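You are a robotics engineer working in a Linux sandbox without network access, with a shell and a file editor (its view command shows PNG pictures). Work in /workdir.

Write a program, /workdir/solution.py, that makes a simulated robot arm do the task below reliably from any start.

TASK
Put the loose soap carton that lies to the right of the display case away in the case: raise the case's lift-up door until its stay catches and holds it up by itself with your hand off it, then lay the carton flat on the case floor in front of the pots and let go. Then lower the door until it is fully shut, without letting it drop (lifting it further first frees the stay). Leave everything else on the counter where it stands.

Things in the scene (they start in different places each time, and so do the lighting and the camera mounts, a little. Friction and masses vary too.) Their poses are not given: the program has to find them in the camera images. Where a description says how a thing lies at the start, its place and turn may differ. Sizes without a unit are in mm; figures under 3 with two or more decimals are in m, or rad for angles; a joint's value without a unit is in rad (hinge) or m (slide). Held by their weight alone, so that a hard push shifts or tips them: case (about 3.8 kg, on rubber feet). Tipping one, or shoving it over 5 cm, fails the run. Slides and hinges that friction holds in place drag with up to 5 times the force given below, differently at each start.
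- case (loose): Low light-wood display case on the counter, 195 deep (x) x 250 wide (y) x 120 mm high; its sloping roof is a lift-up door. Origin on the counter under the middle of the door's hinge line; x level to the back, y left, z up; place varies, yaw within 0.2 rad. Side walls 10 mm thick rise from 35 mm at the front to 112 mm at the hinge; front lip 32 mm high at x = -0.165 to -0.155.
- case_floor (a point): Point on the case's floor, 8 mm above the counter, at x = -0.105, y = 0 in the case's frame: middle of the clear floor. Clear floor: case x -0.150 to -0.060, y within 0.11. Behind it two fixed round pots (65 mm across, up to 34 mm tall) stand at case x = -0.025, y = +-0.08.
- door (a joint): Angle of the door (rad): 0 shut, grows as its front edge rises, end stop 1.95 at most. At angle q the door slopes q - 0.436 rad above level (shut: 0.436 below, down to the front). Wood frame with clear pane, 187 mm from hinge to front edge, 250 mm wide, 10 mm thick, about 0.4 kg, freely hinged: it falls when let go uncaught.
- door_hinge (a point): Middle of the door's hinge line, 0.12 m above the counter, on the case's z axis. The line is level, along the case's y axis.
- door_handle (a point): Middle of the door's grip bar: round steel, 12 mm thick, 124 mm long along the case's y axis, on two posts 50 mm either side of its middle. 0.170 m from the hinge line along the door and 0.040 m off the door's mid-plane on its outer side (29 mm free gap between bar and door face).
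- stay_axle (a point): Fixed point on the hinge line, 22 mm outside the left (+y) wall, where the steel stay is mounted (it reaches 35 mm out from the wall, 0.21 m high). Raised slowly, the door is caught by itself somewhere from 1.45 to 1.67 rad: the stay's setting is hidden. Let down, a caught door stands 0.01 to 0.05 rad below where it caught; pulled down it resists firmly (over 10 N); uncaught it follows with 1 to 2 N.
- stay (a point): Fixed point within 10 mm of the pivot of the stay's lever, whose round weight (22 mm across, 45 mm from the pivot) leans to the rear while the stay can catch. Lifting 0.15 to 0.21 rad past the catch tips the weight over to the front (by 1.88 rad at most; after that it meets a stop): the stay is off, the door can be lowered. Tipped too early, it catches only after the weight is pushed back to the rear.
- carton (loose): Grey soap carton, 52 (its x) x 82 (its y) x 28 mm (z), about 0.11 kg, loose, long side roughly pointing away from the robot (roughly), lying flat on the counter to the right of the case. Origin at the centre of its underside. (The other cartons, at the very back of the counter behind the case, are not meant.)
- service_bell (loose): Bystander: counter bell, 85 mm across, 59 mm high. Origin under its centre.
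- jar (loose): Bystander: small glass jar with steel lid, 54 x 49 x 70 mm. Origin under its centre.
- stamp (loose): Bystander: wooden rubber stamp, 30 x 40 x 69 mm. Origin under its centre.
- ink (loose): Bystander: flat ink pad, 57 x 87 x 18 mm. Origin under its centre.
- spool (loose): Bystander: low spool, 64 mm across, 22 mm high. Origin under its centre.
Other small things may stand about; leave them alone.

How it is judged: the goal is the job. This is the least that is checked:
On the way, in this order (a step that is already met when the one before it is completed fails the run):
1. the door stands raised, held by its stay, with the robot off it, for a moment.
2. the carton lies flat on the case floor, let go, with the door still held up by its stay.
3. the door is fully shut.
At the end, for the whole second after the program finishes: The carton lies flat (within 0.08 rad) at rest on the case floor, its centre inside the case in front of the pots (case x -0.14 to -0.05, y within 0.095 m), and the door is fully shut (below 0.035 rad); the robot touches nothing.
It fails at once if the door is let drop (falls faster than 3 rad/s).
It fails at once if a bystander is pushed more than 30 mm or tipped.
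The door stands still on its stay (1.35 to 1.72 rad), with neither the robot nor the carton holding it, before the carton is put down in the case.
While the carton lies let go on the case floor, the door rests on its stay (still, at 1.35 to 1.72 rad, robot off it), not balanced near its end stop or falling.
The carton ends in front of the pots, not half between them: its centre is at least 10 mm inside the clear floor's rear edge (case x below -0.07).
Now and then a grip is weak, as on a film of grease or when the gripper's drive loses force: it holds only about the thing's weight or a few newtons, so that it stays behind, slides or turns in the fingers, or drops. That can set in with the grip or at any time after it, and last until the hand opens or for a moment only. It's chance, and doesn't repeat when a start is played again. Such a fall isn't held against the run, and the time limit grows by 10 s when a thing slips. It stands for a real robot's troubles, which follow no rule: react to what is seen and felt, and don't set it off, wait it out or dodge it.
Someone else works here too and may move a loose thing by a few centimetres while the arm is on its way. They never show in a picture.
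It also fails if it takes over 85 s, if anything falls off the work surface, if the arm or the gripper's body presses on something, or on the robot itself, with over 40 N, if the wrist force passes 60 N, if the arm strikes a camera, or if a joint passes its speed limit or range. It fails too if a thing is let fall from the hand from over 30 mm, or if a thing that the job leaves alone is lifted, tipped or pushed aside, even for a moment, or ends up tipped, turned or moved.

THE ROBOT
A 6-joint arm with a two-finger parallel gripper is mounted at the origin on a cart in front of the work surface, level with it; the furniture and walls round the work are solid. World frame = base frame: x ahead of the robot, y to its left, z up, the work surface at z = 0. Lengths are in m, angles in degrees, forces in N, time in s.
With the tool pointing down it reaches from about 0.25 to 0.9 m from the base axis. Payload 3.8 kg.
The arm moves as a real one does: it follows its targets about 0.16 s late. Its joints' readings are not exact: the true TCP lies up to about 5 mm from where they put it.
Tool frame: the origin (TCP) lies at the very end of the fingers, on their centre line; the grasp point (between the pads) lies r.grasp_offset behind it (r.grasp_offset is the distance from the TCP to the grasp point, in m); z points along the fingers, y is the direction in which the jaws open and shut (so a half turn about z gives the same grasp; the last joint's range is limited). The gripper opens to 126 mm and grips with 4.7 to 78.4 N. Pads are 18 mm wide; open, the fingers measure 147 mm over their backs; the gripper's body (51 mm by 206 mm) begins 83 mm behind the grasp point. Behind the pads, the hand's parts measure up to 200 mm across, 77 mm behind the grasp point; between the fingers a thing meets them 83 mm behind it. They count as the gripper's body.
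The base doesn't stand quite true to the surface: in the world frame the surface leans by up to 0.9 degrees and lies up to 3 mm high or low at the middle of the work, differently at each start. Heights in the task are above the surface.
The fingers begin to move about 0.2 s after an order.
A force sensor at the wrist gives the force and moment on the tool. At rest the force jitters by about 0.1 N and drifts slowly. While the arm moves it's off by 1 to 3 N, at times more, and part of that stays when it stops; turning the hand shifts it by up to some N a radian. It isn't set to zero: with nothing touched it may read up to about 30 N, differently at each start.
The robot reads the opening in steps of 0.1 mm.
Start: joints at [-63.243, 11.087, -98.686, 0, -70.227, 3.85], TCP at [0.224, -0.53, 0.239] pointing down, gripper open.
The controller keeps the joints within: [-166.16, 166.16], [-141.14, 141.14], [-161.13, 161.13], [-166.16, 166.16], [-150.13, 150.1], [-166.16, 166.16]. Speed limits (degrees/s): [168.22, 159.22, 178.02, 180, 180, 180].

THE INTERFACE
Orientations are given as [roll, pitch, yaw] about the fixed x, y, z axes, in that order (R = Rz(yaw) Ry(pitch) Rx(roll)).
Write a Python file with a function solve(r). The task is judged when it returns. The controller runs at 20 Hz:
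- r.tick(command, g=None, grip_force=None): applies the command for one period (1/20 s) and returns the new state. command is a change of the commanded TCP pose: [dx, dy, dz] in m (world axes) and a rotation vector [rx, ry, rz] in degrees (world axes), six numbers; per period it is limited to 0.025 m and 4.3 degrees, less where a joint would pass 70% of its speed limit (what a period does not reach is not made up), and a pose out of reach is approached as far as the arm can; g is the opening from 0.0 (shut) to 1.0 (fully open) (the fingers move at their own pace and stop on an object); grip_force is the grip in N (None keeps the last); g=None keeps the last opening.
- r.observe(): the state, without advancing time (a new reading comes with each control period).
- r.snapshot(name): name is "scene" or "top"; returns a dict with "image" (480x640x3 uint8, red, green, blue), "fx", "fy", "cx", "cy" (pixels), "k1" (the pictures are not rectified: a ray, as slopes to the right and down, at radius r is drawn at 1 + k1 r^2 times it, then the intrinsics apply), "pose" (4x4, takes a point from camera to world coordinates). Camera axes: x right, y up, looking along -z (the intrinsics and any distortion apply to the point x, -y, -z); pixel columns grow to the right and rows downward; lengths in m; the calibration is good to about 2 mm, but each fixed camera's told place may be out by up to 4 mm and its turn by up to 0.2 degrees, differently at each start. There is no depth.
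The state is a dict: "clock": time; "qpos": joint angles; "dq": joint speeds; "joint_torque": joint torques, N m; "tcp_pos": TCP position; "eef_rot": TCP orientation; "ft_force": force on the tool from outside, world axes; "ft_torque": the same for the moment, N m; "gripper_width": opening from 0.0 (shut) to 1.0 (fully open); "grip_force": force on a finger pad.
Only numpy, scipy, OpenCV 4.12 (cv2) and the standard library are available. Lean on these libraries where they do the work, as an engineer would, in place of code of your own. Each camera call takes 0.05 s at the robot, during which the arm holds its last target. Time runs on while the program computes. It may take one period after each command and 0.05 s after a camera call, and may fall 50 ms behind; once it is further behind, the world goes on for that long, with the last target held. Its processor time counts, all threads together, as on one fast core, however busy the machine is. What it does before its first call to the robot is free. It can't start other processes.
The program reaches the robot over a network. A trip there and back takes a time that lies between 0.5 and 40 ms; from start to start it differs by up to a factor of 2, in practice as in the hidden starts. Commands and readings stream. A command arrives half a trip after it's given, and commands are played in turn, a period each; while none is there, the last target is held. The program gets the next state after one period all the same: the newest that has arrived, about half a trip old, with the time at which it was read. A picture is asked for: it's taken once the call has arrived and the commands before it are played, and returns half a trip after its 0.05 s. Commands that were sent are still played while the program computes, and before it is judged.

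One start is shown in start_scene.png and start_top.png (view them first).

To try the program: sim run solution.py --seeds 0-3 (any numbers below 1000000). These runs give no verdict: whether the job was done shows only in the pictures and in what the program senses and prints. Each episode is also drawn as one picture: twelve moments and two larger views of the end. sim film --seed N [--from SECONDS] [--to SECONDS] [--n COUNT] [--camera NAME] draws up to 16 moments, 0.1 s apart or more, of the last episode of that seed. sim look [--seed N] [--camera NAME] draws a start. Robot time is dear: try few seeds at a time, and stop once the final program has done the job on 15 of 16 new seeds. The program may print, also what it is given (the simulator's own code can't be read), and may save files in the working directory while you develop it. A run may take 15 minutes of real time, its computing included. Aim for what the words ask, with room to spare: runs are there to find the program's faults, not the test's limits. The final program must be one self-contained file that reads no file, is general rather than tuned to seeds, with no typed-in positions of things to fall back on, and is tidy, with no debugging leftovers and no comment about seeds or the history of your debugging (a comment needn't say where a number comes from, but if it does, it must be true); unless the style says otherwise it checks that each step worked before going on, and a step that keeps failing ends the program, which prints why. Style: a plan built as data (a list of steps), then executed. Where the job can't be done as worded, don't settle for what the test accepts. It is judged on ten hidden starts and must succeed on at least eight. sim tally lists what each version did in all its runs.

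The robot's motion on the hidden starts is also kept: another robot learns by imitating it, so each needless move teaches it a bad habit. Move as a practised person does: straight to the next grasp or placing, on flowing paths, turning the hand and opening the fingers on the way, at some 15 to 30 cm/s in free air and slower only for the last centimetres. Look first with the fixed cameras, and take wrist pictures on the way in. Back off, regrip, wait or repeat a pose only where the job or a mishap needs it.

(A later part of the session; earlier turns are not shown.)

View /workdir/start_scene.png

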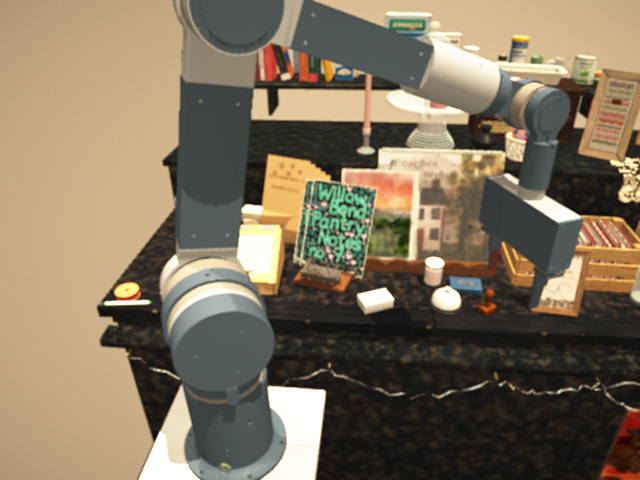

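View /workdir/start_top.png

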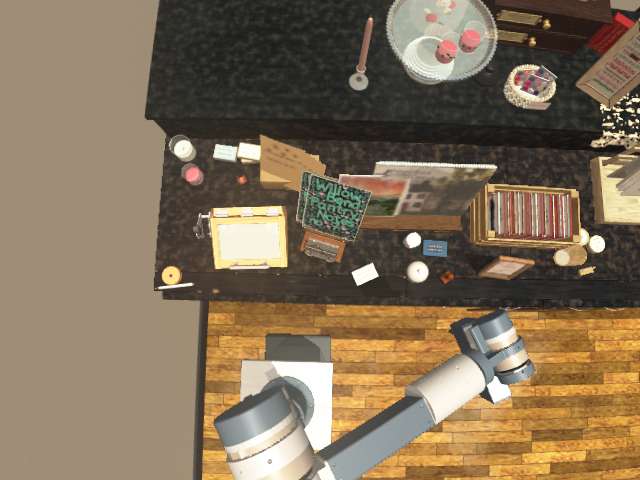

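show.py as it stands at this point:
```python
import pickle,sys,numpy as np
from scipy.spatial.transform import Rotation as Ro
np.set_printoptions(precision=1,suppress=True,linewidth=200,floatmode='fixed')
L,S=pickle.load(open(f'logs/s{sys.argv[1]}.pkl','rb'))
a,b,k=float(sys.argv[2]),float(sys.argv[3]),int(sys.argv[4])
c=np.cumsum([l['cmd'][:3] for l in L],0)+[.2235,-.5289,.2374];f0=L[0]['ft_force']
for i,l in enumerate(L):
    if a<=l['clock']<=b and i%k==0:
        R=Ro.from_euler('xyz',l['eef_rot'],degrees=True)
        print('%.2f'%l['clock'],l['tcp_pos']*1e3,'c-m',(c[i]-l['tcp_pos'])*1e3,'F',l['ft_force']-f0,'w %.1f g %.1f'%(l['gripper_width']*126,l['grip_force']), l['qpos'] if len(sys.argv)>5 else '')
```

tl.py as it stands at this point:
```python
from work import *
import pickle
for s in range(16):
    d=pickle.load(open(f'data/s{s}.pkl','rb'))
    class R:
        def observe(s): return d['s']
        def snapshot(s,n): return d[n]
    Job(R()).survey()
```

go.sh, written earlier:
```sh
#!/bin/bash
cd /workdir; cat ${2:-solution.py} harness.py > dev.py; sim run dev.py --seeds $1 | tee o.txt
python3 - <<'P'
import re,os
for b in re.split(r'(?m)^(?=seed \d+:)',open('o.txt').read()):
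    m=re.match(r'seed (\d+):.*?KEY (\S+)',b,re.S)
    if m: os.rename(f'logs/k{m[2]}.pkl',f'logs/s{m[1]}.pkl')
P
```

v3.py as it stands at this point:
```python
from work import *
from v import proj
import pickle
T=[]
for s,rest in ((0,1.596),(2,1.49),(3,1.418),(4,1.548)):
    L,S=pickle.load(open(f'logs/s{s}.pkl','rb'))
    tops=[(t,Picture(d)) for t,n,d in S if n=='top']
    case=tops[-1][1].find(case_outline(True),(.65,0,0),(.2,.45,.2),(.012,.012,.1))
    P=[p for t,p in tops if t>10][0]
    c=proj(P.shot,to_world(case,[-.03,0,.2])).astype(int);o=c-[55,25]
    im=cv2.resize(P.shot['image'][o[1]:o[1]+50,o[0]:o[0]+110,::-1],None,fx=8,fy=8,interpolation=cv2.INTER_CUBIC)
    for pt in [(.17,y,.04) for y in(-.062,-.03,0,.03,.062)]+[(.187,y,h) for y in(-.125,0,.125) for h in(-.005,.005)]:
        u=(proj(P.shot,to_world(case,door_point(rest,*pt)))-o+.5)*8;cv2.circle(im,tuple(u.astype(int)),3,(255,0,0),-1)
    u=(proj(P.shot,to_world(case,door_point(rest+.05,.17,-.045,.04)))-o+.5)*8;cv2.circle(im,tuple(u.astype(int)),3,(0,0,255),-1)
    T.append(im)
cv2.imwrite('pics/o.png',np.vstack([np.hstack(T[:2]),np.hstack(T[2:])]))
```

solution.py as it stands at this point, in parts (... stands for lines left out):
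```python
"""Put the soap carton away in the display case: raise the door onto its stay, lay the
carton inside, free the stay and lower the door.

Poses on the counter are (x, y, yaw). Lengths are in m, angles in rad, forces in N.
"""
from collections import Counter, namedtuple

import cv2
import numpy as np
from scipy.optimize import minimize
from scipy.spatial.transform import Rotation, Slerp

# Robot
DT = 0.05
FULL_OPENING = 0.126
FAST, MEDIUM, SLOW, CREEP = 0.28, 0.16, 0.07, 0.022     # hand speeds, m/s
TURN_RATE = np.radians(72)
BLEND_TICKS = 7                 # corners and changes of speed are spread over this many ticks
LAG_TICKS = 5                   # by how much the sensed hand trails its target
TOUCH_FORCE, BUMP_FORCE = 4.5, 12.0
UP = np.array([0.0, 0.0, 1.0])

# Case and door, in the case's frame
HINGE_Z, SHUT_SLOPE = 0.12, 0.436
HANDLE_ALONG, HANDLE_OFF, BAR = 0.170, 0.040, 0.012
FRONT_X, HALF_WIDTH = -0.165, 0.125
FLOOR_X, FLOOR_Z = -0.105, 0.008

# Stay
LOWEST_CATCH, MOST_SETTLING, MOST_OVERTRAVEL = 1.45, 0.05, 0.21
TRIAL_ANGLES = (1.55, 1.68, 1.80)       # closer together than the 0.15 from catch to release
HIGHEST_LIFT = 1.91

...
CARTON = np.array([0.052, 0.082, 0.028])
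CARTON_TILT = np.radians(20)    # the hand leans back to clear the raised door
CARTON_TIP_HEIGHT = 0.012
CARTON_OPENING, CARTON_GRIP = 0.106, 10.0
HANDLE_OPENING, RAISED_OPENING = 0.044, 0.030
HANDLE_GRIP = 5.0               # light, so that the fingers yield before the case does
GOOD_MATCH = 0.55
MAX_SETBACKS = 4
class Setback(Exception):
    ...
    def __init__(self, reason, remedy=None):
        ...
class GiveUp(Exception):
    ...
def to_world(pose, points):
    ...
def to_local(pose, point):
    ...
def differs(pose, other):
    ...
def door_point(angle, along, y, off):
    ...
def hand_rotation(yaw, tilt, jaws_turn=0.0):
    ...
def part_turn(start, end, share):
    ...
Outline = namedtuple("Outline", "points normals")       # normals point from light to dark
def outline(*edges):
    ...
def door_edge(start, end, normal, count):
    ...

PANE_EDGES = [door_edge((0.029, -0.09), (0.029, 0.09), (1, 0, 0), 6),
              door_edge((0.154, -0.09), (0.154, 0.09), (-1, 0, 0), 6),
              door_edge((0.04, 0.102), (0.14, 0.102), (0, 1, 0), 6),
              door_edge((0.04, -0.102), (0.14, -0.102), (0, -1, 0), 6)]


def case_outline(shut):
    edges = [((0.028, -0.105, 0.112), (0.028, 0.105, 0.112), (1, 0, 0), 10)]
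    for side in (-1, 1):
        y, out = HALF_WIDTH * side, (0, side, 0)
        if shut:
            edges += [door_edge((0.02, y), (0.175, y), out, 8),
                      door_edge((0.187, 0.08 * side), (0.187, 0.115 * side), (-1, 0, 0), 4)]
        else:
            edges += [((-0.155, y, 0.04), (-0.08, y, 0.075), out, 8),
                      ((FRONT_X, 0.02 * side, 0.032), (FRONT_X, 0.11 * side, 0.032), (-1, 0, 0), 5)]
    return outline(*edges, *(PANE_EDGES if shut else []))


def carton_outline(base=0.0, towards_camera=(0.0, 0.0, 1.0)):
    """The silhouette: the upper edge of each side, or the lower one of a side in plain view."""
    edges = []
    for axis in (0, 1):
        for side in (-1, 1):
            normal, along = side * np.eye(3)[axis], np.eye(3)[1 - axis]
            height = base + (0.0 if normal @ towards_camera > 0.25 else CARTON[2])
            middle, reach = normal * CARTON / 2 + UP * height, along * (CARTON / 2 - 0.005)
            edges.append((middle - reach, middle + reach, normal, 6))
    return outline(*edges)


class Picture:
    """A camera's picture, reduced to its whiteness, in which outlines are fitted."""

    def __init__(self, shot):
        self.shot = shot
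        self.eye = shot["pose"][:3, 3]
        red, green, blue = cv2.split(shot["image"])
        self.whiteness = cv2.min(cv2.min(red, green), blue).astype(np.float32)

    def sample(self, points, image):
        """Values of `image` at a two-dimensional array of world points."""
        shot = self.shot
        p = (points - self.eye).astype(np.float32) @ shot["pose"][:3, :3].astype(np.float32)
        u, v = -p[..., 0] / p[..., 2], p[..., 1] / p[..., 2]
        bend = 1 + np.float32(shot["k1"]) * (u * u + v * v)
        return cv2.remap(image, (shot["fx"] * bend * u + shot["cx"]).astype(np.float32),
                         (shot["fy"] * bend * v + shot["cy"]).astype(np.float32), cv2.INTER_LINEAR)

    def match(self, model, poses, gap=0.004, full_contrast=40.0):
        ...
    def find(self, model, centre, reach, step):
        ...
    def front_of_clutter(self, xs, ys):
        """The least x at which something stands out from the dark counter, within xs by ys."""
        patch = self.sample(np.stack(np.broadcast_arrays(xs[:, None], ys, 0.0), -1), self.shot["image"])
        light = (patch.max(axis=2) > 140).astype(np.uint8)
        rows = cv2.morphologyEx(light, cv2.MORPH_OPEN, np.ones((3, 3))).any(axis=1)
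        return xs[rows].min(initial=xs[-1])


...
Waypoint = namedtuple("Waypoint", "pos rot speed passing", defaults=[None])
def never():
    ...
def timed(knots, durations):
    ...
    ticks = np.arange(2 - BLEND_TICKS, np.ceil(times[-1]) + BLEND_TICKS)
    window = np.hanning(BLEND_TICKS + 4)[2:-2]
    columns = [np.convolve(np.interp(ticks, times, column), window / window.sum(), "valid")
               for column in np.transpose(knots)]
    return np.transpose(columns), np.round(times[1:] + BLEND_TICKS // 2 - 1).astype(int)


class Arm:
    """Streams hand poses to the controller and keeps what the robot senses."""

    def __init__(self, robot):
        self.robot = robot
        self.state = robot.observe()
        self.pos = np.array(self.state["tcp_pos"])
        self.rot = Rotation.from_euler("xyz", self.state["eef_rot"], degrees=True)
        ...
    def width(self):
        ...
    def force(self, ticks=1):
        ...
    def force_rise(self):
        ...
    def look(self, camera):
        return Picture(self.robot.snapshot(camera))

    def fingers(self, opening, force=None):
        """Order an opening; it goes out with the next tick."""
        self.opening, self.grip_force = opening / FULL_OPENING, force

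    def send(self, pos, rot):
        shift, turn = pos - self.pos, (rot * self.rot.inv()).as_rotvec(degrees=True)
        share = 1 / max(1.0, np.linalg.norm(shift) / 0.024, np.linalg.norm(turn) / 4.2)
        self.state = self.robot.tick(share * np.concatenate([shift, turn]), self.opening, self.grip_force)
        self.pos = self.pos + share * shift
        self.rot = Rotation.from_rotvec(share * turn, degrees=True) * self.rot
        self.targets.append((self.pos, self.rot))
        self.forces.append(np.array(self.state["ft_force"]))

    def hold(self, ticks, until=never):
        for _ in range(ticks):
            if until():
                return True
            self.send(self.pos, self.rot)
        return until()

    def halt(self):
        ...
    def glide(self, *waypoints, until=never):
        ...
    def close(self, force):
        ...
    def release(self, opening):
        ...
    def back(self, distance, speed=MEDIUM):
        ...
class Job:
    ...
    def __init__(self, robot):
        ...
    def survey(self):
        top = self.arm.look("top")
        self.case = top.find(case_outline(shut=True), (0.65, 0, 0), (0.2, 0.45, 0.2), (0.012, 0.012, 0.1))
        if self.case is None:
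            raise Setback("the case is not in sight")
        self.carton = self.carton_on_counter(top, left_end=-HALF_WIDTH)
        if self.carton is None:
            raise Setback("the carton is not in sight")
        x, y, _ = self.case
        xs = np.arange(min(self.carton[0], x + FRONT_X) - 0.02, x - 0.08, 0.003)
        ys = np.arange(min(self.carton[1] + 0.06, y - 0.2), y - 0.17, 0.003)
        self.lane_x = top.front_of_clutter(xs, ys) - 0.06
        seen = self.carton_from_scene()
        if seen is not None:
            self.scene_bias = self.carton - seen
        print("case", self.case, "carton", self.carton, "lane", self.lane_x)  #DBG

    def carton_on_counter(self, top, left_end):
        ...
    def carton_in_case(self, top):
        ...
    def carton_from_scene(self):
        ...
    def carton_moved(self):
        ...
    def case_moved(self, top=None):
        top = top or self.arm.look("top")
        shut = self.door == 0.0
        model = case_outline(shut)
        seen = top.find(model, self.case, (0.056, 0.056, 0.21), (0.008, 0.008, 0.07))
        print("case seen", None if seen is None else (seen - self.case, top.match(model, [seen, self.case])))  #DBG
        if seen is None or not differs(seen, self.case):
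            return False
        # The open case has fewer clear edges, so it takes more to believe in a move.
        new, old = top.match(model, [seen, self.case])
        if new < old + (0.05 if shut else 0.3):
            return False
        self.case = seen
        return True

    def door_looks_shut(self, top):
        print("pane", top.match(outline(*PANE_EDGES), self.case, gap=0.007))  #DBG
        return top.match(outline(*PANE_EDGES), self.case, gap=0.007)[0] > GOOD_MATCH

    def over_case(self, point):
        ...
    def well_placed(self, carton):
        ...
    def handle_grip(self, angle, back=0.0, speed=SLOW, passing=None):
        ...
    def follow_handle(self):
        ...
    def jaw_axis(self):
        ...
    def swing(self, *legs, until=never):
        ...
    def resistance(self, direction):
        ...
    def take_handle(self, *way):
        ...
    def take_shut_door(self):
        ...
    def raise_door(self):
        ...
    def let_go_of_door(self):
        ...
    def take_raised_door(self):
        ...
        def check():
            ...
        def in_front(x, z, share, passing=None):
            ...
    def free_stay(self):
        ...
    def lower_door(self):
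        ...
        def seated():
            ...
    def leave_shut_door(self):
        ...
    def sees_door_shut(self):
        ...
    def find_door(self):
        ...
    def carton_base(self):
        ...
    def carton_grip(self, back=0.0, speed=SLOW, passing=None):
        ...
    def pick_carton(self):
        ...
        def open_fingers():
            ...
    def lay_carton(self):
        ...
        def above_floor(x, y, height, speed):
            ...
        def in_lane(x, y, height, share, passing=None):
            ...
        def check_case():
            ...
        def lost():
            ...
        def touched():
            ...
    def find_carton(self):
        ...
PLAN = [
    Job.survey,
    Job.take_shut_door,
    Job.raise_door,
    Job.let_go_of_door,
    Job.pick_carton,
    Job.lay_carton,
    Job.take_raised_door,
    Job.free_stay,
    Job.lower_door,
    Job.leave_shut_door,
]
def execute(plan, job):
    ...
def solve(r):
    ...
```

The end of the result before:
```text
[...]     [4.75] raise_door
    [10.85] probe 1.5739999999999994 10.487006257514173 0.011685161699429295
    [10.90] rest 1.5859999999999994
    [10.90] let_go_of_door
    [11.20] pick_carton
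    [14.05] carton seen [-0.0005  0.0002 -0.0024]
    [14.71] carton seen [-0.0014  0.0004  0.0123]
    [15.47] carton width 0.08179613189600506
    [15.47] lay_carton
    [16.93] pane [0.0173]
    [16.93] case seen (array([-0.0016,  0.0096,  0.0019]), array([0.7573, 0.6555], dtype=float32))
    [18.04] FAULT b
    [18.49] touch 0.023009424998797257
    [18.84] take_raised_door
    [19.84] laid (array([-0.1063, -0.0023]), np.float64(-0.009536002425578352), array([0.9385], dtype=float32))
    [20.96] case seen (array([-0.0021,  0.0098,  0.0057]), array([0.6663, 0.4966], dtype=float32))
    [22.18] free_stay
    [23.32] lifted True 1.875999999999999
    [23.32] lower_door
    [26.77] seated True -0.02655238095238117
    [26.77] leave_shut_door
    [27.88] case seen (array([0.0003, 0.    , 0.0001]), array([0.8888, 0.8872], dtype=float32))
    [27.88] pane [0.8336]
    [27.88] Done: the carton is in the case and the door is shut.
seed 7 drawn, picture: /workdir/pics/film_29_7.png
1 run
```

```bash
cd /workdir; python3 show.py 6 15.3 34.3 6 q; python3 show.py 6 31.6 32.2 1; python3 - <<'E'
import pickle,numpy as np
L,S=pickle.load(open('/workdir/logs/s6.pkl','rb'))
for l in L:
    if abs(l['dq']).max()>100: print(round(l['clock'],2),l['dq'].round())
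E
```

```text
15.57 [ 526.5 -325.0   13.3] c-m [-0.4  0.9 -0.7] F [-2.4 -0.6  1.4] w 81.9 g 10.0 [ -38.9   27.7 -106.4   28.6  -41.3  -87.5]
15.88 [ 526.8 -324.1   17.8] c-m [-0.7 -0.0 -3.6] F [-1.8 -0.7 -2.9] w 94.3 g 0.0 [ -38.9   27.2 -106.4   28.6  -41.7  -87.0]
16.18 [ 525.7 -324.1   17.7] c-m [ 0.4 -0.0 -3.5] F [-2.4 -1.1 -0.1] w 85.3 g 0.0 [ -38.9   27.1 -106.5   28.4  -41.7  -87.2]
16.48 [ 525.3 -324.2   15.3] c-m [-0.8 -0.8  4.0] F [-2.2 -0.6 -0.1] w 109.7 g 0.0 [ -38.9   27.4 -106.5   28.4  -41.6  -87.3]
16.77 [ 524.6 -323.8   32.8] c-m [-9.0 26.6 15.2] F [-1.2 -2.3 -0.8] w 110.0 g 0.0 [ -38.9   25.5 -106.7   27.8  -42.7  -86.3]
17.07 [ 514.8 -264.8   58.0] c-m [-3.4 49.3  5.7] F [-4.1 -1.3  1.4] w 110.0 g 0.0 [ -34.6   18.8 -112.7   27.2  -42.0  -81.3]
17.38 [ 511.0 -181.8   73.5] c-m [-3.6 48.7  5.6] F [-3.9  1.2 -0.9] w 110.0 g 0.0 [ -26.4   12.2 -119.2   26.2  -39.5  -72.8]
17.68 [507.1 -99.3  89.0] c-m [-3.7 48.7  5.5] F [-4.4 -0.3 -3.3] w 110.0 g 0.0 [ -16.6    6.3 -124.2   23.5  -37.2  -61.3]
17.98 [503.1 -16.8 104.5] c-m [-3.8 48.7  5.4] F [-2.9 -1.8  0.7] w 110.0 g 0.0 [  -5.3    1.5 -127.4   18.9  -35.4  -46.6]
18.27 [499.2  65.7 120.1] c-m [-4.4 47.1  6.7] F [-1.5 -1.3 -1.0] w 110.0 g 0.0 [   6.9   -1.3 -128.7   12.5  -34.4  -29.6]
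18.57 [484.6 129.7 144.0] c-m [-10.1  10.0  42.0] F [-1.3  0.7 -2.0] w 110.0 g 0.0 [  16.8   -4.1 -128.4    6.1  -37.1  -18.5]
18.94 [469.1 139.9 226.2] c-m [-3.0  0.3 -0.7] F [-2.8 -0.4  1.9] w 41.2 g 0.0 [  19.9  -11.3 -124.2    2.3  -49.7  -25.2]
19.24 [465.8 138.7 226.6] c-m [ 0.3  1.5 -1.2] F [-2.2 -1.3 -0.5] w 77.0 g 0.0 [  20.0  -11.3 -124.0    2.1  -50.5  -25.8]
19.54 [466.0 139.5 227.1] c-m [-10.3   0.7  -5.6] F [-1.9 -1.4  0.0] w 109.8 g 0.0 [  20.1  -11.3 -124.0    2.0  -50.6  -25.8]
19.84 [440.8 137.7 215.3] c-m [-27.5   2.5 -10.2] F [ 0.1 -0.8 -2.3] w 110.0 g 0.0 [  22.7  -14.3 -128.0   -1.0  -49.4  -13.3]
20.14 [390.6 138.2 197.0] c-m [-29.7   2.0 -11.9] F [-0.9 -0.0  1.3] w 110.0 g 0.0 [  31.3  -21.1 -136.5  -10.4  -48.1   22.6]
20.44 [355.5 141.3 183.8] c-m [-7.7 -1.1 -3.8] F [-1.4  1.1  0.3] w 110.0 g 0.0 [  38.7  -25.0 -141.4  -16.7  -49.2   47.4]
20.81 [352.5 140.2 182.8] c-m [-3.5 -3.7 -3.5] F [-1.6  0.1 -0.1] w 110.0 g 0.0 [  39.3  -25.3 -141.8  -17.3  -49.5   50.3]
21.11 [359.1 115.4 178.3] c-m [  9.7 -40.9 -10.5] F [-1.9 -0.4  0.9] w 110.0 g 0.0 [  34.0  -26.1 -142.6  -15.4  -48.1   41.2]
21.41 [379.7  39.5 163.6] c-m [ 14.0 -43.9 -10.3] F [-1.2 -0.1 -0.5] w 110.0 g 0.0 [  15.3  -25.5 -143.0   -5.7  -43.3   12.9]
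21.71 [403.1 -37.9 148.2] c-m [ 15.7 -45.3  -9.5] F [-3.1  2.2  0.3] w 110.0 g 0.0 [  -3.5  -18.9 -139.6    6.4  -40.5  -18.4]
22.01 [ 430.4 -116.4  134.8] c-m [ 13.5 -45.6 -10.7] F [-2.4  1.5 -0.2] w 110.0 g 0.0 [ -18.5   -9.1 -133.2   16.1  -40.2  -44.9]
22.31 [ 456.1 -195.0  120.8] c-m [ 12.9 -45.9 -11.3] F [-4.9 -0.0 -0.5] w 110.0 g 0.0 [ -29.2    1.3 -124.9   21.7  -42.4  -64.3]
22.61 [ 481.4 -273.4  106.7] c-m [ 12.2 -43.1 -12.9] F [-1.7 -0.1  0.5] w 110.0 g 0.0 [ -36.6   11.5 -115.2   24.0  -45.9  -77.7]
22.91 [ 503.8 -328.6   83.9] c-m [  7.0  -2.1 -27.2] F [-2.0  0.1  0.2] w 110.0 g 0.0 [ -40.3   19.9 -107.3   24.8  -48.0  -85.1]
23.27 [ 517.7 -328.5   43.1] c-m [  2.2   2.4 -14.5] F [-1.7 -0.1 -0.9] w 110.0 g 0.0 [ -39.6   24.6 -106.6   26.8  -44.3  -86.8]
23.57 [ 526.2 -325.2   23.3] c-m [-1.7  1.5 -8.9] F [-1.5 -0.3  0.3] w 110.0 g 0.0 [ -38.9   26.7 -106.2   27.8  -42.3  -87.4]
23.94 [ 529.3 -324.1   15.3] c-m [-4.0  0.8 -3.3] F [-1.8 -0.5 -0.5] w 110.0 g 0.0 [ -38.6   27.6 -106.1   28.2  -41.5  -87.7]
24.24 [ 529.5 -324.1   14.8] c-m [-4.2  0.8 -2.8] F [-2.1 -0.6 -0.3] w 99.3 g 0.0 [ -38.6   27.7 -106.1   28.3  -41.5  -87.7]
24.54 [ 529.5 -324.1   14.7] c-m [-4.2  0.8 -0.5] F [-2.3 -0.4  0.8] w 81.9 g 10.0 [ -38.6   27.7 -106.1   28.3  -41.5  -87.7]
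24.84 [ 529.5 -323.0   25.2] c-m [-28.8  12.0  13.9] F [-1.1 -0.6 -2.9] w 81.9 g 10.0 [ -38.6   26.6 -106.2   28.1  -42.2  -87.0]
25.14 [ 478.6 -292.3   46.7] c-m [-36.6  27.3   0.5] F [-0.9  0.4 -0.8] w 81.9 g 10.0 [ -38.7   17.9 -115.6   27.9  -39.7  -81.7]
25.44 [ 444.5 -232.6   53.1] c-m [-6.7 48.9 -2.0] F [-2.8  1.4  0.6] w 81.9 g 10.0 [ -33.9    9.0 -126.3   27.0  -33.6  -68.1]
25.74 [ 443.7 -149.1   57.2] c-m [-5.2 10.3 -1.8] F [-1.9  2.0 -1.3] w 94.3 g 0.0 [ -20.5    2.2 -134.1   19.0  -27.0  -41.3]
26.04 [ 445.7 -148.2   60.2] c-m [ -7.9 -21.5  -8.5] F [-1.9 -0.8  0.8] w 85.3 g 0.0 [ -20.2    1.7 -134.3   18.8  -26.6  -42.2]
26.34 [ 442.9 -151.2   57.5] c-m [ -6.9 -18.7  -0.7] F [-1.7  0.2 -1.1] w 109.7 g 0.0 [ -21.0    2.1 -134.1   19.5  -27.1  -43.5]
26.64 [ 439.2 -149.9   75.2] c-m [-4.7 10.3  9.4] F [-0.9 -0.7 -1.1] w 110.0 g 0.0 [ -20.9   -0.6 -134.2   17.9  -29.6  -40.8]
26.94 [448.7 -91.9  97.5] c-m [ 2.9 32.6  0.4] F [-1.1 -0.9 -2.2] w 110.0 g 0.0 [ -11.0   -5.2 -135.8   10.8  -30.5  -24.6]
27.24 [463.0  -9.8 107.9] c-m [ 6.0 31.7  3.1] F [-3.0 -2.1  0.5] w 110.0 g 0.0 [   2.9   -6.3 -136.1    1.7  -30.5   -3.8]
27.54 [481.4  71.3 124.1] c-m [ 4.8 31.3  0.4] F [-2.2  0.7 -2.2] w 110.0 g 0.0 [  15.3   -5.2 -133.8   -6.3  -31.7   14.7]
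27.84 [490.4 141.2 143.2] c-m [-11.9  -1.7  31.2] F [-3.0  1.5 -1.6] w 110.0 g 0.0 [  24.5   -3.3 -129.6  -10.5  -35.7   23.6]
28.21 [473.8 153.6 224.5] c-m [ -8.6 -13.4   0.7] F [ 0.1 -0.9  2.4] w 52.3 g 0.0 [  26.6  -10.2 -124.7   -8.1  -48.8    3.9]
28.51 [470.1 155.6 229.8] c-m [ -4.9 -15.4  -4.7] F [-2.0 -0.5 -0.0] w 66.0 g 0.0 [  26.8  -10.6 -124.2   -7.6  -50.0    1.6]
28.81 [469.3 157.5 229.7] c-m [-12.1 -17.3  -7.6] F [-2.0 -1.0 -0.4] w 109.6 g 0.0 [  27.1  -10.6 -124.2   -7.6  -50.0    1.6]
29.11 [439.5 158.0 217.8] c-m [-37.0 -17.8 -16.8] F [-1.2  0.6 -1.7] w 110.0 g 0.0 [  29.5  -13.5 -128.1   -8.9  -49.8   10.1]
29.41 [375.5 159.9 193.4] c-m [-27.0 -19.7 -13.1] F [-3.3  1.7  0.0] w 110.0 g 0.0 [  38.4  -20.7 -137.3  -15.7  -49.5   43.3]
29.71 [356.7 160.5 187.0] c-m [ -8.9 -20.4  -7.0] F [-1.6 -0.0 -0.5] w 110.0 g 0.0 [  41.7  -22.8 -139.8  -17.8  -50.0   53.1]
30.07 [358.2 148.9 183.8] c-m [ -1.4 -48.1 -15.5] F [-3.1  1.6 -2.1] w 110.0 g 0.0 [  40.4  -23.1 -140.3  -18.1  -49.9   51.2]
30.38 [372.5  84.1 164.3] c-m [  2.0 -62.0 -19.2] F [-3.4 -0.4 -0.7] w 110.0 g 0.0 [  27.1  -24.4 -143.1  -13.5  -45.0   34.2]
30.68 [388.5   5.7 141.7] c-m [  3.8 -62.4 -19.9] F [-3.0  3.1 -1.4] w 110.0 g 0.0 [   9.4  -22.0 -143.7   -5.0  -39.1    9.8]
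30.98 [403.7 -71.4 116.7] c-m [  6.4 -62.3 -18.6] F [-1.1 -1.6 -0.8] w 110.0 g 0.0 [  -7.4  -14.6 -140.9    5.6  -34.9  -16.3]
31.27 [ 422.4 -132.7   89.5] c-m [  4.4 -24.5 -29.6] F [-1.5 -0.8 -1.2] w 110.0 g 0.0 [ -18.3   -5.4 -136.7   13.9  -31.4  -34.9]
31.64 [ 437.9 -139.6   48.9] c-m [ -0.3 -16.7 -18.9] F [-2.9  0.1 -0.4] w 110.0 g 0.0 [ -18.8    2.2 -135.5   17.7  -25.3  -39.5]
31.94 [ 449.4 -138.7   28.6] c-m [-10.6 -17.5  -1.8] F [-2.9  0.3 -0.7] w 110.0 g 0.1 [ -18.3    6.1 -134.6   19.9  -22.1  -41.4]
32.24 [ 451.2 -138.4   35.0] c-m [-18.5 -18.3   8.6] F [-1.3 -0.8 -0.9] w 110.0 g 0.0 [ -18.2    5.3 -134.5   19.6  -22.7  -40.9]
32.54 [ 436.7 -137.0   76.2] c-m [-15.4 -20.6  -1.1] F [-2.3 -0.7  0.7] w 110.0 g 0.0 [ -18.7   -2.0 -135.5   16.2  -28.8  -37.8]
32.91 [ 435.3 -139.9   54.8] c-m [ -0.6 -16.6 -16.6] F [-1.4  1.9 -2.2] w 110.0 g 0.0 [ -18.9    1.1 -135.6   17.0  -26.4  -38.9]
33.21 [ 446.5 -139.3   35.4] c-m [ -4.8 -16.7 -16.5] F [-2.4 -0.2  0.6] w 110.0 g 0.0 [ -18.5    4.9 -134.9   19.2  -23.1  -40.8]
33.58 [ 452.6 -138.0   19.6] c-m [ -8.5 -17.8  -7.4] F [-1.9  0.0 -0.0] w 110.0 g 0.0 [ -18.1    7.7 -134.3   21.0  -20.9  -42.4]
33.88 [ 453.6 -138.1   18.9] c-m [ -9.4 -17.7  -6.9] F [-1.7 -0.1 -0.3] w 110.0 g 0.0 [ -18.1    7.9 -134.2   21.2  -20.7  -42.5]
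34.18 [ 453.7 -138.2   18.8] c-m [ -9.6 -17.6  -6.8] F [-2.5  0.7  3.5] w 81.8 g 10.0 [ -18.1    7.9 -134.2   21.2  -20.7  -42.6]
31.64 [ 437.9 -139.6   48.9] c-m [ -0.3 -16.7 -18.9] F [-2.9  0.1 -0.4] w 110.0 g 0.0 
31.69 [ 440.9 -139.8   45.8] c-m [ -2.1 -16.4 -19.1] F [-2.2  1.2 -0.7] w 110.0 g 0.0 
31.74 [ 443.4 -139.7   42.4] c-m [ -3.4 -16.4 -18.7] F [-2.1 -0.2 -0.3] w 110.0 g 0.0 
31.79 [ 445.3 -139.4   38.7] c-m [ -4.3 -16.6 -17.9] F [-3.3 -0.3  0.5] w 110.0 g 0.0 
31.84 [ 446.8 -139.1   35.0] c-m [ -4.9 -16.9 -16.6] F [-1.4 -0.8 -0.4] w 110.0 g 0.0 
31.89 [ 448.3 -139.0   31.7] c-m [ -5.7 -17.0 -15.3] F [-8.2 -2.0 17.9] w 110.0 g 8.9 
31.94 [ 449.4 -138.7   28.6] c-m [-10.6 -17.5  -1.8] F [-2.9  0.3 -0.7] w 110.0 g 0.1 
31.99 [ 449.7 -138.3   26.0] c-m [-10.9 -17.9   0.8] F [-1.5 -0.3 -1.1] w 110.0 g 0.3 
32.04 [ 449.7 -138.2   25.9] c-m [-10.9 -18.0   0.9] F [-1.8  0.9 -0.7] w 110.0 g 0.0 
32.09 [ 450.6 -138.4   27.8] c-m [-12.1 -17.8  -0.0] F [-0.4  0.3  0.0] w 110.0 g 0.0 
32.14 [ 450.9 -138.1   30.1] c-m [-13.5 -18.2   0.3] F [-1.3  0.8 -0.5] w 110.0 g 0.0 
32.19 [ 451.2 -138.3   32.5] c-m [-15.6 -18.2   3.2] F [-2.2  0.4 -0.5] w 110.0 g 0.0 
19.84 [ 21. -21. -26. -26.  10. 107.]
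19.89 [ 25. -22. -28. -30.   9. 115.]
19.94 [ 27. -24. -29. -32.   7. 120.]
19.99 [ 29. -24. -29. -33.   4. 123.]
20.04 [ 31. -23. -29. -33.   2. 124.]
20.09 [ 32. -22. -28. -33.  -0. 122.]
20.14 [ 32. -21. -26. -31.  -0. 118.]
20.19 [ 32. -18. -23. -29.   0. 112.]
20.24 [ 30. -16. -20. -26.  -5. 102.]
21.31 [ -66.    3.   -0.   35.   17. -101.]
21.36 [ -67.    8.    0.   37.   15. -103.]
21.41 [ -66.   13.    3.   39.   14. -105.]
21.46 [ -66.   17.    7.   40.   13. -106.]
21.51 [ -65.   20.   10.   41.   11. -106.]
21.56 [ -63.   23.   13.   41.    9. -105.]
21.61 [ -61.   25.   14.   41.    8. -104.]
21.66 [ -59.   27.   16.   40.    6. -102.]
25.69 [ 50. -21. -24. -38.  20. 106.]
25.74 [ 51. -21. -22. -44.  17. 112.]
29.16 [ 24. -22. -28. -22.   3. 107.]
29.21 [ 28. -24. -31. -24.   2. 116.]
29.26 [ 32. -26. -33. -25.  -0. 120.]
29.31 [ 35. -27. -34. -25.   0. 120.]
29.36 [ 34. -25. -32. -22.  -0. 107.]
34.73 [ 37. -28. -15. -53.  -4. 107.]
34.78 [ 43. -27. -14. -55.  -6. 109.]
34.83 [ 45. -24. -12. -51.  -9. 103.]
```

```bash
cd /workdir; python3 - <<'E'
s=open('work.py').read()
def rep(a,b):
    global s
    assert s.count(a)==1,(s.count(a),a)
    s=s.replace(a,b)
def block(a,b,new):
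    global s
    i=s.index(a);j=s.index(b,i);s=s[:i]+new+s[j:]
rep('''UP = np.array([0.0, 0.0, 1.0])
''','''UP = np.array([0.0, 0.0, 1.0])
# Each joint's axis and its place in the link before it, fitted to the robot's own readings.
JOINT_AXES = np.array([(0, 0, 1), (0, 1, 0), (0, -1, 0), (0, 0, 1), (0, -1, 0), (0, 0, 1)], float)
JOINT_PLACES = np.array([(0, 0, 0), (0, 0, 0.3096), (0, 0, 0.4598), (0, 0.0154, 0.5157), (0, 0, 0), (0, -0.054, 0)])
TOOL_LENGTH = 0.3479
JOINT_STEP = 0.62 * DT * np.radians([168.22, 159.22, 178.02, 180, 180, 180])    # the controller cuts at 0.7
''')
rep('''class Arm:
''','''def jacobian(joints):
    """From a change of the joint angles to the shift and turn of the hand."""
    frame, place, places, axes = np.eye(3), np.zeros(3), [], []
    for offset, axis, turn in zip(JOINT_PLACES, JOINT_AXES,
                                  Rotation.from_rotvec(JOINT_AXES * joints[:, None]).as_matrix()):
        place = place + frame @ offset
        places.append(place)
        axes.append(frame @ axis)
        frame = frame @ turn
    tcp = place + frame @ UP * TOOL_LENGTH
    return np.hstack([np.cross(axes, tcp - places), axes]).T


class Arm:
''')
block("    def send(","        self.targets.append",'''    def send(self, pos, rot):
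        """One tick towards a pose, never further than the controller will go: it drops the rest."""
        shift, turn = pos - self.pos, (rot * self.rot.inv()).as_rotvec()
        joints = np.radians(self.state["qpos"] + 0.2 * np.asarray(self.state["dq"]))
        joint_step = np.linalg.lstsq(jacobian(joints), np.concatenate([shift, turn]), rcond=None)[0]
        share = 1 / max(1.0, np.linalg.norm(shift) / 0.02, np.linalg.norm(turn) / np.radians(4.0),
                        *np.abs(joint_step) / JOINT_STEP)
        shift, turn = share * shift, share * turn
        self.state = self.robot.tick(np.concatenate([shift, np.degrees(turn)]), self.opening, self.grip_force)
        self.pos, self.rot = self.pos + shift, Rotation.from_rotvec(turn) * self.rot
''')
block("class Picture:","    def sample(",'''def whiteness(image):
    """Sets the carton, the pane and the door's frame off from what surrounds them."""
    return reduce(cv2.min, cv2.split(image))


def brightness(image):
    """Sets wood, lit or shaded, off from the dark counter."""
    return reduce(cv2.max, cv2.split(image))


def greyness(image):
    """Sets the carton off from the wood of the case, whatever the shadows."""
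    return cv2.divide(whiteness(image), brightness(image), scale=255)


class Picture:
    """A camera's picture, reduced to one channel in which outlines are fitted."""

    def __init__(self, shot, channel=whiteness):
        self.shot = shot
        self.eye = shot["pose"][:3, 3]
        self.channel = channel(shot["image"]).astype(np.float32)

    def by(self, channel):
        return Picture(self.shot, channel)

''')
rep("def sample(self, points, image):\n        \"\"\"Values of `image` at","def sample(self, points):\n        \"\"\"The channel's values at")
rep("cv2.remap(image, (","cv2.remap(self.channel, (")
rep("self.sample(points, self.channel)","self.sample(points)")
block("        patch = self.sample(","        return xs[rows]",'''        patch = cv2.blur(self.sample(np.stack(np.broadcast_arrays(xs[:, None], ys, 0.0), -1)), (5, 5))
        rows = (patch > np.percentile(patch, 30) + 48).any(axis=1)
''')
rep("top.front_of_clutter","top.by(brightness).front_of_clutter")
rep("Picture(top.shot, by_greyness=True).find(carton_outline(FLOOR_Z), centre, (0.028, 0.063, 0.6),\n                                                        (0.007, 0.007, 0.2))","top.by(greyness).find(carton_outline(FLOOR_Z), centre, (0.028, 0.063, 0.6), (0.007, 0.007, 0.2))")
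rep("Picture(top.shot, True)","top.by(greyness)")
rep("from collections import Counter, namedtuple\n","from collections import Counter, namedtuple\nfrom functools import reduce\n")
block("def case_outline","def carton_outline",'''BACK_EDGE = ((0.028, -0.105, 0.112), (0.028, 0.105, 0.112), (1, 0, 0), 10)
PANE = outline(*PANE_EDGES)
SHUT_CASE = outline(BACK_EDGE, *PANE_EDGES,
                    door_edge((0.02, HALF_WIDTH), (0.175, HALF_WIDTH), (0, 1, 0), 8),
                    door_edge((0.02, -HALF_WIDTH), (0.175, -HALF_WIDTH), (0, -1, 0), 8),
                    door_edge((0.187, 0.08), (0.187, 0.115), (-1, 0, 0), 4),
                    door_edge((0.187, -0.08), (0.187, -0.115), (-1, 0, 0), 4))
# From the top camera the right wall shows down to its foot, the left wall only from inside.
OPEN_CASE = outline(BACK_EDGE,
                    ((-0.155, HALF_WIDTH, 0.04), (-0.08, HALF_WIDTH, 0.075), (0, 1, 0), 8),
                    ((-0.155, -HALF_WIDTH, 0.005), (-0.02, -HALF_WIDTH, 0.005), (0, -1, 0), 8),
                    ((FRONT_X, -0.11, 0.02), (FRONT_X, 0.11, 0.02), (-1, 0, 0), 10))


''')
rep("6)]\n\n\nBACK_EDGE","6)]\nBACK_EDGE")
s=s.replace("outline(*PANE_EDGES), self","PANE, self").replace("case_outline(shut=True)","SHUT_CASE")
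rep('''        model = case_outline(shut)
''','''        model, top = (SHUT_CASE, top) if shut else (OPEN_CASE, top.by(brightness))
''')
open('work.py','w').write(s)
E
python3 tl.py | awk '{print $NF}' | xargs; cat > t4.py <<'E'
from work import *
import pickle
np.set_printoptions(precision=3,suppress=True,linewidth=200)
for s in (0,2,3,4,6,7):
    L,S=pickle.load(open(f'logs/s{s}.pkl','rb'))
    tops=[(t,Picture(d)) for t,n,d in S if n=='top']
    case=tops[-1][1].find(SHUT_CASE,(.65,0,0),(.2,.45,.2),(.012,.012,.1))
    for t,P in tops:
        if t>10 and P.match(PANE,case,.007)[0]<.45:
            B=P.by(brightness);k=B.find(OPEN_CASE,case,(0.056, 0.056, 0.21), (0.008, 0.008, 0.07))
            print(s,round(t),None if k is None else (k-case,B.match(OPEN_CASE,[k,case])))
l=L[40];dq=np.radians(L[41]['qpos']-l['qpos']);print(jacobian(np.radians(l['qpos']))@dq*1e3,(L[41]['tcp_pos']-l['tcp_pos'])*1e3)
E
python3 t4.py
```

```text
0.43382288706776934 0.4312663142026251 0.4405209316591803 0.43418594023512863 0.4272918724101136 0.43084378856759203 0.4377933076724166 0.4352517638769395 0.431349114091835 0.4429245963877794 0.43303671111313297 0.42999855467335973 0.43181997147951295 0.4368395432905195 0.43144367596345473 0.4401559378543954
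0 17 (array([-0.   ,  0.001, -0.002]), array([0.996, 0.99 ], dtype=float32))
0 20 (array([ 0.001,  0.001, -0.013]), array([0.709, 0.664], dtype=float32))
0 21 (array([-0.001,  0.018,  0.008]), array([0.663, 0.664], dtype=float32))
2 14 (array([-0.   ,  0.001, -0.003]), array([0.992, 0.988], dtype=float32))
2 18 (array([-0.   ,  0.012,  0.002]), array([0.617, 0.661], dtype=float32))
2 19 (array([-0.   , -0.001, -0.005]), array([0.72 , 0.723], dtype=float32))
3 15 (array([-0.   ,  0.001,  0.007]), array([0.988, 0.987], dtype=float32))
3 18 (array([ 0.035,  0.004, -0.002]), array([0.624, 0.622], dtype=float32))
3 20 (array([-0.   ,  0.001, -0.001]), array([0.609, 0.604], dtype=float32))
4 18 (array([-0.001,  0.002,  0.002]), array([0.98 , 0.973], dtype=float32))
4 21 (array([ 0.   ,  0.001, -0.004]), array([0.74 , 0.725], dtype=float32))
4 23 (array([-0.001,  0.001,  0.007]), array([0.751, 0.726], dtype=float32))
6 19 (array([0.   , 0.002, 0.008]), array([0.797, 0.792], dtype=float32))
6 21 (array([-0.001,  0.002,  0.007]), array([0.942, 0.935], dtype=float32))
6 28 (array([0.001, 0.001, 0.003]), array([0.757, 0.75 ], dtype=float32))
6 30 (array([-0.001,  0.002,  0.007]), array([0.941, 0.934], dtype=float32))
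6 35 (array([-0.001,  0.002,  0.006]), array([0.942, 0.935], dtype=float32))
6 39 (array([0.001, 0.001, 0.001]), array([0.758, 0.747], dtype=float32))
6 40 (array([0.   , 0.015, 0.008]), array([0.694, 0.655], dtype=float32))
7 17 (array([-0.001,  0.003,  0.008]), array([0.965, 0.936], dtype=float32))
7 20 (array([-0.   ,  0.003,  0.006]), array([0.8  , 0.771], dtype=float32))
7 21 (array([-0.001,  0.002,  0.016]), array([0.709, 0.656], dtype=float32))
[  4.578  13.152  -0.709 -11.075  -5.49   52.911] [ 4.343 13.325 -0.692]
```

```bash
cd /workdir; sed -i 's/(0.05 if shut else 0.3)/(0.05 if shut else 0.18)/; s/# The open case has fewer clear edges, so/# The hand hides more of the open case, so/' work.py
cat > faults.py <<'E'

_real=solve
def solve(r):
    class F:
        grasp_offset=r.grasp_offset;IKError=r.IKError
        def __init__(s): s.st=r.observe(); s.n=None; s.done=set()
        def observe(s): return r.observe()
        def snapshot(s,n): return r.snapshot(n)
        def tick(s,c,g=None,grip_force=None):
            p=s.st['tcp_pos'];w=s.st['gripper_width']*126;held=s.st['grip_force']>3
            for k,cond in TRIG.items():
                if s.n is None and k not in s.done and held and cond(p,w,c,s.done): s.done.add(k);s.n=0;s.g=(w+(40 if w<30 else 16))/126;print('FAULT',k)
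            if s.n is not None and g>0: s.n=None
            s.st=r.tick(c,g if s.n is None else s.g,grip_force)
            st=dict(s.st)
            if s.n is not None:
                s.n+=1
                if s.n>5: st['gripper_width']=0.0
            return st
    _real(F())
E
(cat work.py faults.py; echo "TRIG={'h':lambda p,w,c,d:w<13,'a':lambda p,w,c,d:w>70 and c[2]>0, 'b':lambda p,w,c,d:w>70 and 'a' in d and p[1]>-.15 and p[2]>.04,'c':lambda p,w,c,d:w<13 and 'b' in d and p[2]<.078}") > f1.py
./go.sh 8 f1.py | grep -v KEY; python3 show.py 8 4 60 20 | cut -c1-100
```

```text
seed 8: ran (47.88 s, 0.06 s of it while the program computed)
  peaks (forces smoothed over 0.04 s; joint_speed as a share of its limit): {'wrist_N': 19.66, 'joint_speed': 0.46}; upsets: ['case was moved 16 mm at 3.6 s']
  printed:
    [0.00] survey
    [0.00] case [ 0.6269  0.1333 -0.0048] carton [ 0.4383 -0.2914 -0.2465] lane 0.431349114091835
    [0.00] take_shut_door
    [3.15] case seen (array([ 0.0002, -0.0002, -0.0053]), array([0.8741, 0.8685], dtype=float32))
    [3.73] case seen (array([ 0.0092,  0.0133, -0.0019]), array([0.8527, 0.0354], dtype=float32))
    [4.15] case seen (array([-0.0001,  0.0001,  0.0005]), array([0.8553, 0.8567], dtype=float32))
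    [4.72] case seen (array([-0.0002,  0.0002,  0.0013]), array([0.8613, 0.8629], dtype=float32))
    [5.71] raise_door
    [5.71] FAULT h
    [6.16] raise_door: the handle slipped out of the fingers
    [6.91] case seen (array([-0.0002,  0.0002,  0.0003]), array([0.8893, 0.8907], dtype=float32))
    [6.91] pane [0.8702]
    [6.91] take_shut_door
    [7.54] case seen (array([-0.0002,  0.0002,  0.001 ]), array([0.8838, 0.886 ], dtype=float32))
    [8.12] case seen (array([-0.0002,  0.0003,  0.0015]), array([0.8686, 0.8696], dtype=float32))
    [9.04] centre 0.014152029169308813 [10.6271 -3.45    0.7158]
    [9.39] raise_door
    [15.39] probe 1.5899999999999992 10.379829205967985 0.01220450221940393
    [15.44] rest 1.6019999999999992
    [15.44] let_go_of_door
    [15.74] pick_carton
    [18.59] carton seen [0.0001 0.0001 0.0013]
    [19.27] carton seen [-0.0002 -0.0006  0.0095]
    [20.01] carton width 0.08179613189600506
    [20.01] lay_carton
    [20.01] FAULT a
    [20.46] touch -0.005761718863732305
    [20.46] lay_carton: the carton slipped out of the fingers
    [22.06] case seen (array([-0.0007,  0.0018,  0.0037]), array([0.9912, 0.9815], dtype=float32))
    [22.06] found [ 0.4383 -0.2921 -0.2371]
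    [22.06] pick_carton
    [23.03] carton seen [ 0.0001 -0.0002 -0.0091]
    [23.71] carton seen [-0.     -0.0007 -0.0046]
    [24.48] carton width 0.08179613189600506
    [24.48] lay_carton
    [25.13] touch 0.013505883510255893
    [25.13] lay_carton: the carton slipped out of the fingers
    [26.88] case seen (array([-0.0007,  0.0018,  0.0037]), array([0.9911, 0.9813], dtype=float32))
    [26.88] found [ 0.4389 -0.2872 -0.2256]
    [26.88] pick_carton
    [27.87] carton seen [ 0.0004 -0.0003 -0.0227]
    [28.55] carton seen [ 0.0004 -0.0008 -0.0091]
    [29.32] carton width 0.08179613189600506
    [29.32] lay_carton
    [30.32] FAULT b
    [30.57] pane [0.2648]
    [30.57] case seen (array([-0.0007,  0.0018,  0.0037]), array([0.9915, 0.982 ], dtype=float32))
    [30.85] touch 0.05129192729151661
    [30.85] lay_carton: the carton slipped out of the fingers
    [32.10] case seen (array([-0.0007,  0.0017,  0.002 ]), array([0.9897, 0.9792], dtype=float32))
    [32.10] found [ 0.436  -0.066  -0.0518]
    [32.10] pick_carton
    [34.33] carton width 0.08179613189600506
    [34.33] lay_carton
    [37.33] touch -0.0004495720953847475
    [37.62] take_raised_door
    [38.67] laid (array([-0.1062, -0.003 ]), np.float64(-0.011278092124348132), array([0.8278], dtype=float32))
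    [39.86] case seen (array([-0.0008,  0.014 ,  0.0045]), array([0.7712, 0.7079], dtype=float32))
    [41.04] free_stay
    [42.19] lifted True 1.8919999999999988
    [42.19] lower_door
    [45.24] FAULT c
    [45.49] seated True -0.00011428571428598929
    [45.49] leave_shut_door
    [46.34] case seen (array([-0.0001, -0.0001,  0.0011]), array([0.8702, 0.8688], dtype=float32))
    [46.34] pane [0.8647]
    [46.34] Done: the carton is in the case and the door is shut.
seed 8 drawn, picture: /workdir/pics/film_30_8.png
1 run
4.47 [463.1 147.3  96.5] c-m [  2.2   0.5 -12.2] F [2.7 4.2 1.8] w 85.0 g 0.0 
5.56 [472.9 147.0  69.3] c-m [-0.4  0.7 -1.3] F [3.0 4.0 1.1] w 21.7 g 0.0 
6.56 [467.1 145.2  80.6] c-m [-11.2   2.6  24.9] F [ 3.5  4.0 -0.9] w 33.4 g 0.0 
7.72 [454.7 147.8 106.1] c-m [  6.6  -0.0 -12.9] F [2.2 4.7 0.1] w 84.9 g 0.0 
8.79 [473.0 147.1  69.4] c-m [-0.4  0.6 -1.4] F [3.0 4.0 1.1] w 44.1 g 0.0 
9.79 [473.4 146.7  74.7] c-m [-4.1  1.0 24.9] F [14.8 12.8 -0.6] w 12.3 g 4.9 
10.79 [524.7 144.3 235.3] c-m [24.0  2.9 18.9] F [-5.7  1.3  7.3] w 11.8 g 5.0 
11.79 [600.7 144.7 276.2] c-m [-2.9  2.2 -1.1] F [ 1.7 -1.0  1.4] w 11.7 g 5.0 
12.79 [578.2 143.9 267.9] c-m [-6.1  3.1 -1.4] F [0.5 1.7 6.5] w 11.7 g 5.0 
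13.79 [578.6 146.8 270.7] c-m [14.8  0.1  3.3] F [ 4.4  0.2 -6.8] w 11.7 g 5.0 
14.79 [622.3 146.8 281.4] c-m [-8.8 -0.1 -3.1] F [ 2.0  5.8 10.4] w 11.7 g 5.0 
15.79 [610.7 144.8 278.8] c-m [-0.7  2.0 -0.5] F [3.3 3.5 0.4] w 28.0 g 0.0 
16.79 [505.0  96.2 327.6] c-m [-18.1 -40.2 -26.4] F [3.1 5.3 3.2] w 31.9 g 0.0 
17.79 [ 450.1 -134.5  193.1] c-m [-14.1 -44.1 -35.9] F [5.3 2.3 1.4] w 110.0 g 0.0 
18.88 [ 432.5 -289.9   44.4] c-m [  3.1  -0.8 -16.5] F [ 2.2 -0.3  1.2] w 110.0 g 0.0 
19.96 [ 441.6 -292.9   13.2] c-m [-0.4  0.8 -1.2] F [1.5 0.4 2.1] w 81.8 g 10.0 
20.96 [ 436.1 -290.5   32.9] c-m [-10.8   2.4  26.4] F [ 2.1 -0.8 -0.1] w 110.0 g 0.0 
21.96 [ 340.6 -293.2  178.2] c-m [0.8 1.1 1.8] F [ 1.9 -0.1  0.7] w 110.0 g 0.0 
23.03 [ 419.6 -289.2   69.7] c-m [ 10.4  -0.8 -26.1] F [ 2.1  0.3 -1.4] w 110.0 g 0.0 
24.18 [ 441.6 -293.6   13.4] c-m [-0.4  0.8 -1.4] F [ 1.7 -0.1  0.7] w 110.0 g 0.0 
25.18 [ 438.2 -259.8   46.8] c-m [  0.5 -25.0 -13.3] F [2.2 2.0 1.6] w 1.7 g 0.0 
26.18 [ 420.5 -282.6   93.1] c-m [-22.5   2.5  27.2] F [2.4 0.4 1.3] w 110.0 g 0.0 
27.27 [ 346.9 -288.0  178.4] c-m [ 21.1   4.5 -30.9] F [1.4 0.5 1.8] w 110.0 g 0.0 
28.35 [ 436.9 -287.8   28.5] c-m [  3.0   0.5 -11.3] F [ 2.2  0.4 -0.4] w 110.0 g 0.0 
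29.43 [ 442.2 -288.6   13.2] c-m [-0.3  0.8  1.0] F [1.2 0.3 2.5] w 81.8 g 10.0 
30.43 [ 434.6 -120.3   58.4] c-m [ 1.3 46.9 12.9] F [ 1.3  0.4 -0.4] w 81.8 g 10.0 
31.50 [413.5 -71.8 115.5] c-m [-34.4  -1.5  30.9] F [ 5.1  1.0 -1.8] w 110.0 g 0.0 
32.58 [357.8 -72.9 163.9] c-m [ 26.5   5.1 -39.0] F [ 2.5  2.0 -0.6] w 110.0 g 0.0 
33.58 [433.4 -67.5  20.5] c-m [ 4.8  1.5 -6.4] F [2.5 1.0 1.1] w 110.0 g 0.0 
34.58 [439.5 -66.8  13.5] c-m [-0.5  0.7 15.0] F [ 2.6  0.1 -0.8] w 81.8 g 10.0 
35.58 [482.5  44.2  96.4] c-m [14.1 46.9 -4.8] F [ 4.3 -0.8 -1.2] w 81.8 g 10.0 
36.58 [533.9 148.2  37.7] c-m [-2.7 -0.9 -9.4] F [ 1.8 -0.4 -0.7] w 81.8 g 10.0 
37.58 [532.2 147.7  18.7] c-m [-1.0 -0.4  0.8] F [ 0.8 -0.3 -0.3] w 83.4 g 0.0 
38.58 [469.3 141.1 154.0] c-m [-12.3   6.7  45.6] F [ 4.8  1.6 -1.2] w 100.9 g 0.0 
39.66 [526.1 146.2 330.2] c-m [47.5  0.8 -4.5] F [2.3 2.0 1.3] w 31.9 g 0.0 
40.74 [610.1 146.3 279.1] c-m [-0.0  0.5 -1.3] F [3.7 3.8 0.2] w 31.9 g 0.0 
41.74 [633.3 145.7 279.4] c-m [10.3  0.8  0.9] F [1.0 7.3 6.9] w 11.7 g 5.0 
42.74 [639.1 142.7 279.8] c-m [-19.5   4.0  -0.7] F [4.1 9.6 0.1] w 11.7 g 5.0 
43.74 [540.8 145.4 249.0] c-m [-24.5   2.0 -21.1] F [ 2.3  2.6 -0.3] w 11.7 g 5.0 
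44.74 [470.2 146.2 110.2] c-m [ -0.2   1.5 -20.2] F [0.2 5.8 1.1] w 11.7 g 5.0 
45.74 [474.3 149.3  69.0] c-m [-5.0 -1.6  8.8] F [3.5 4.3 0.7] w 48.8 g 0.0
```

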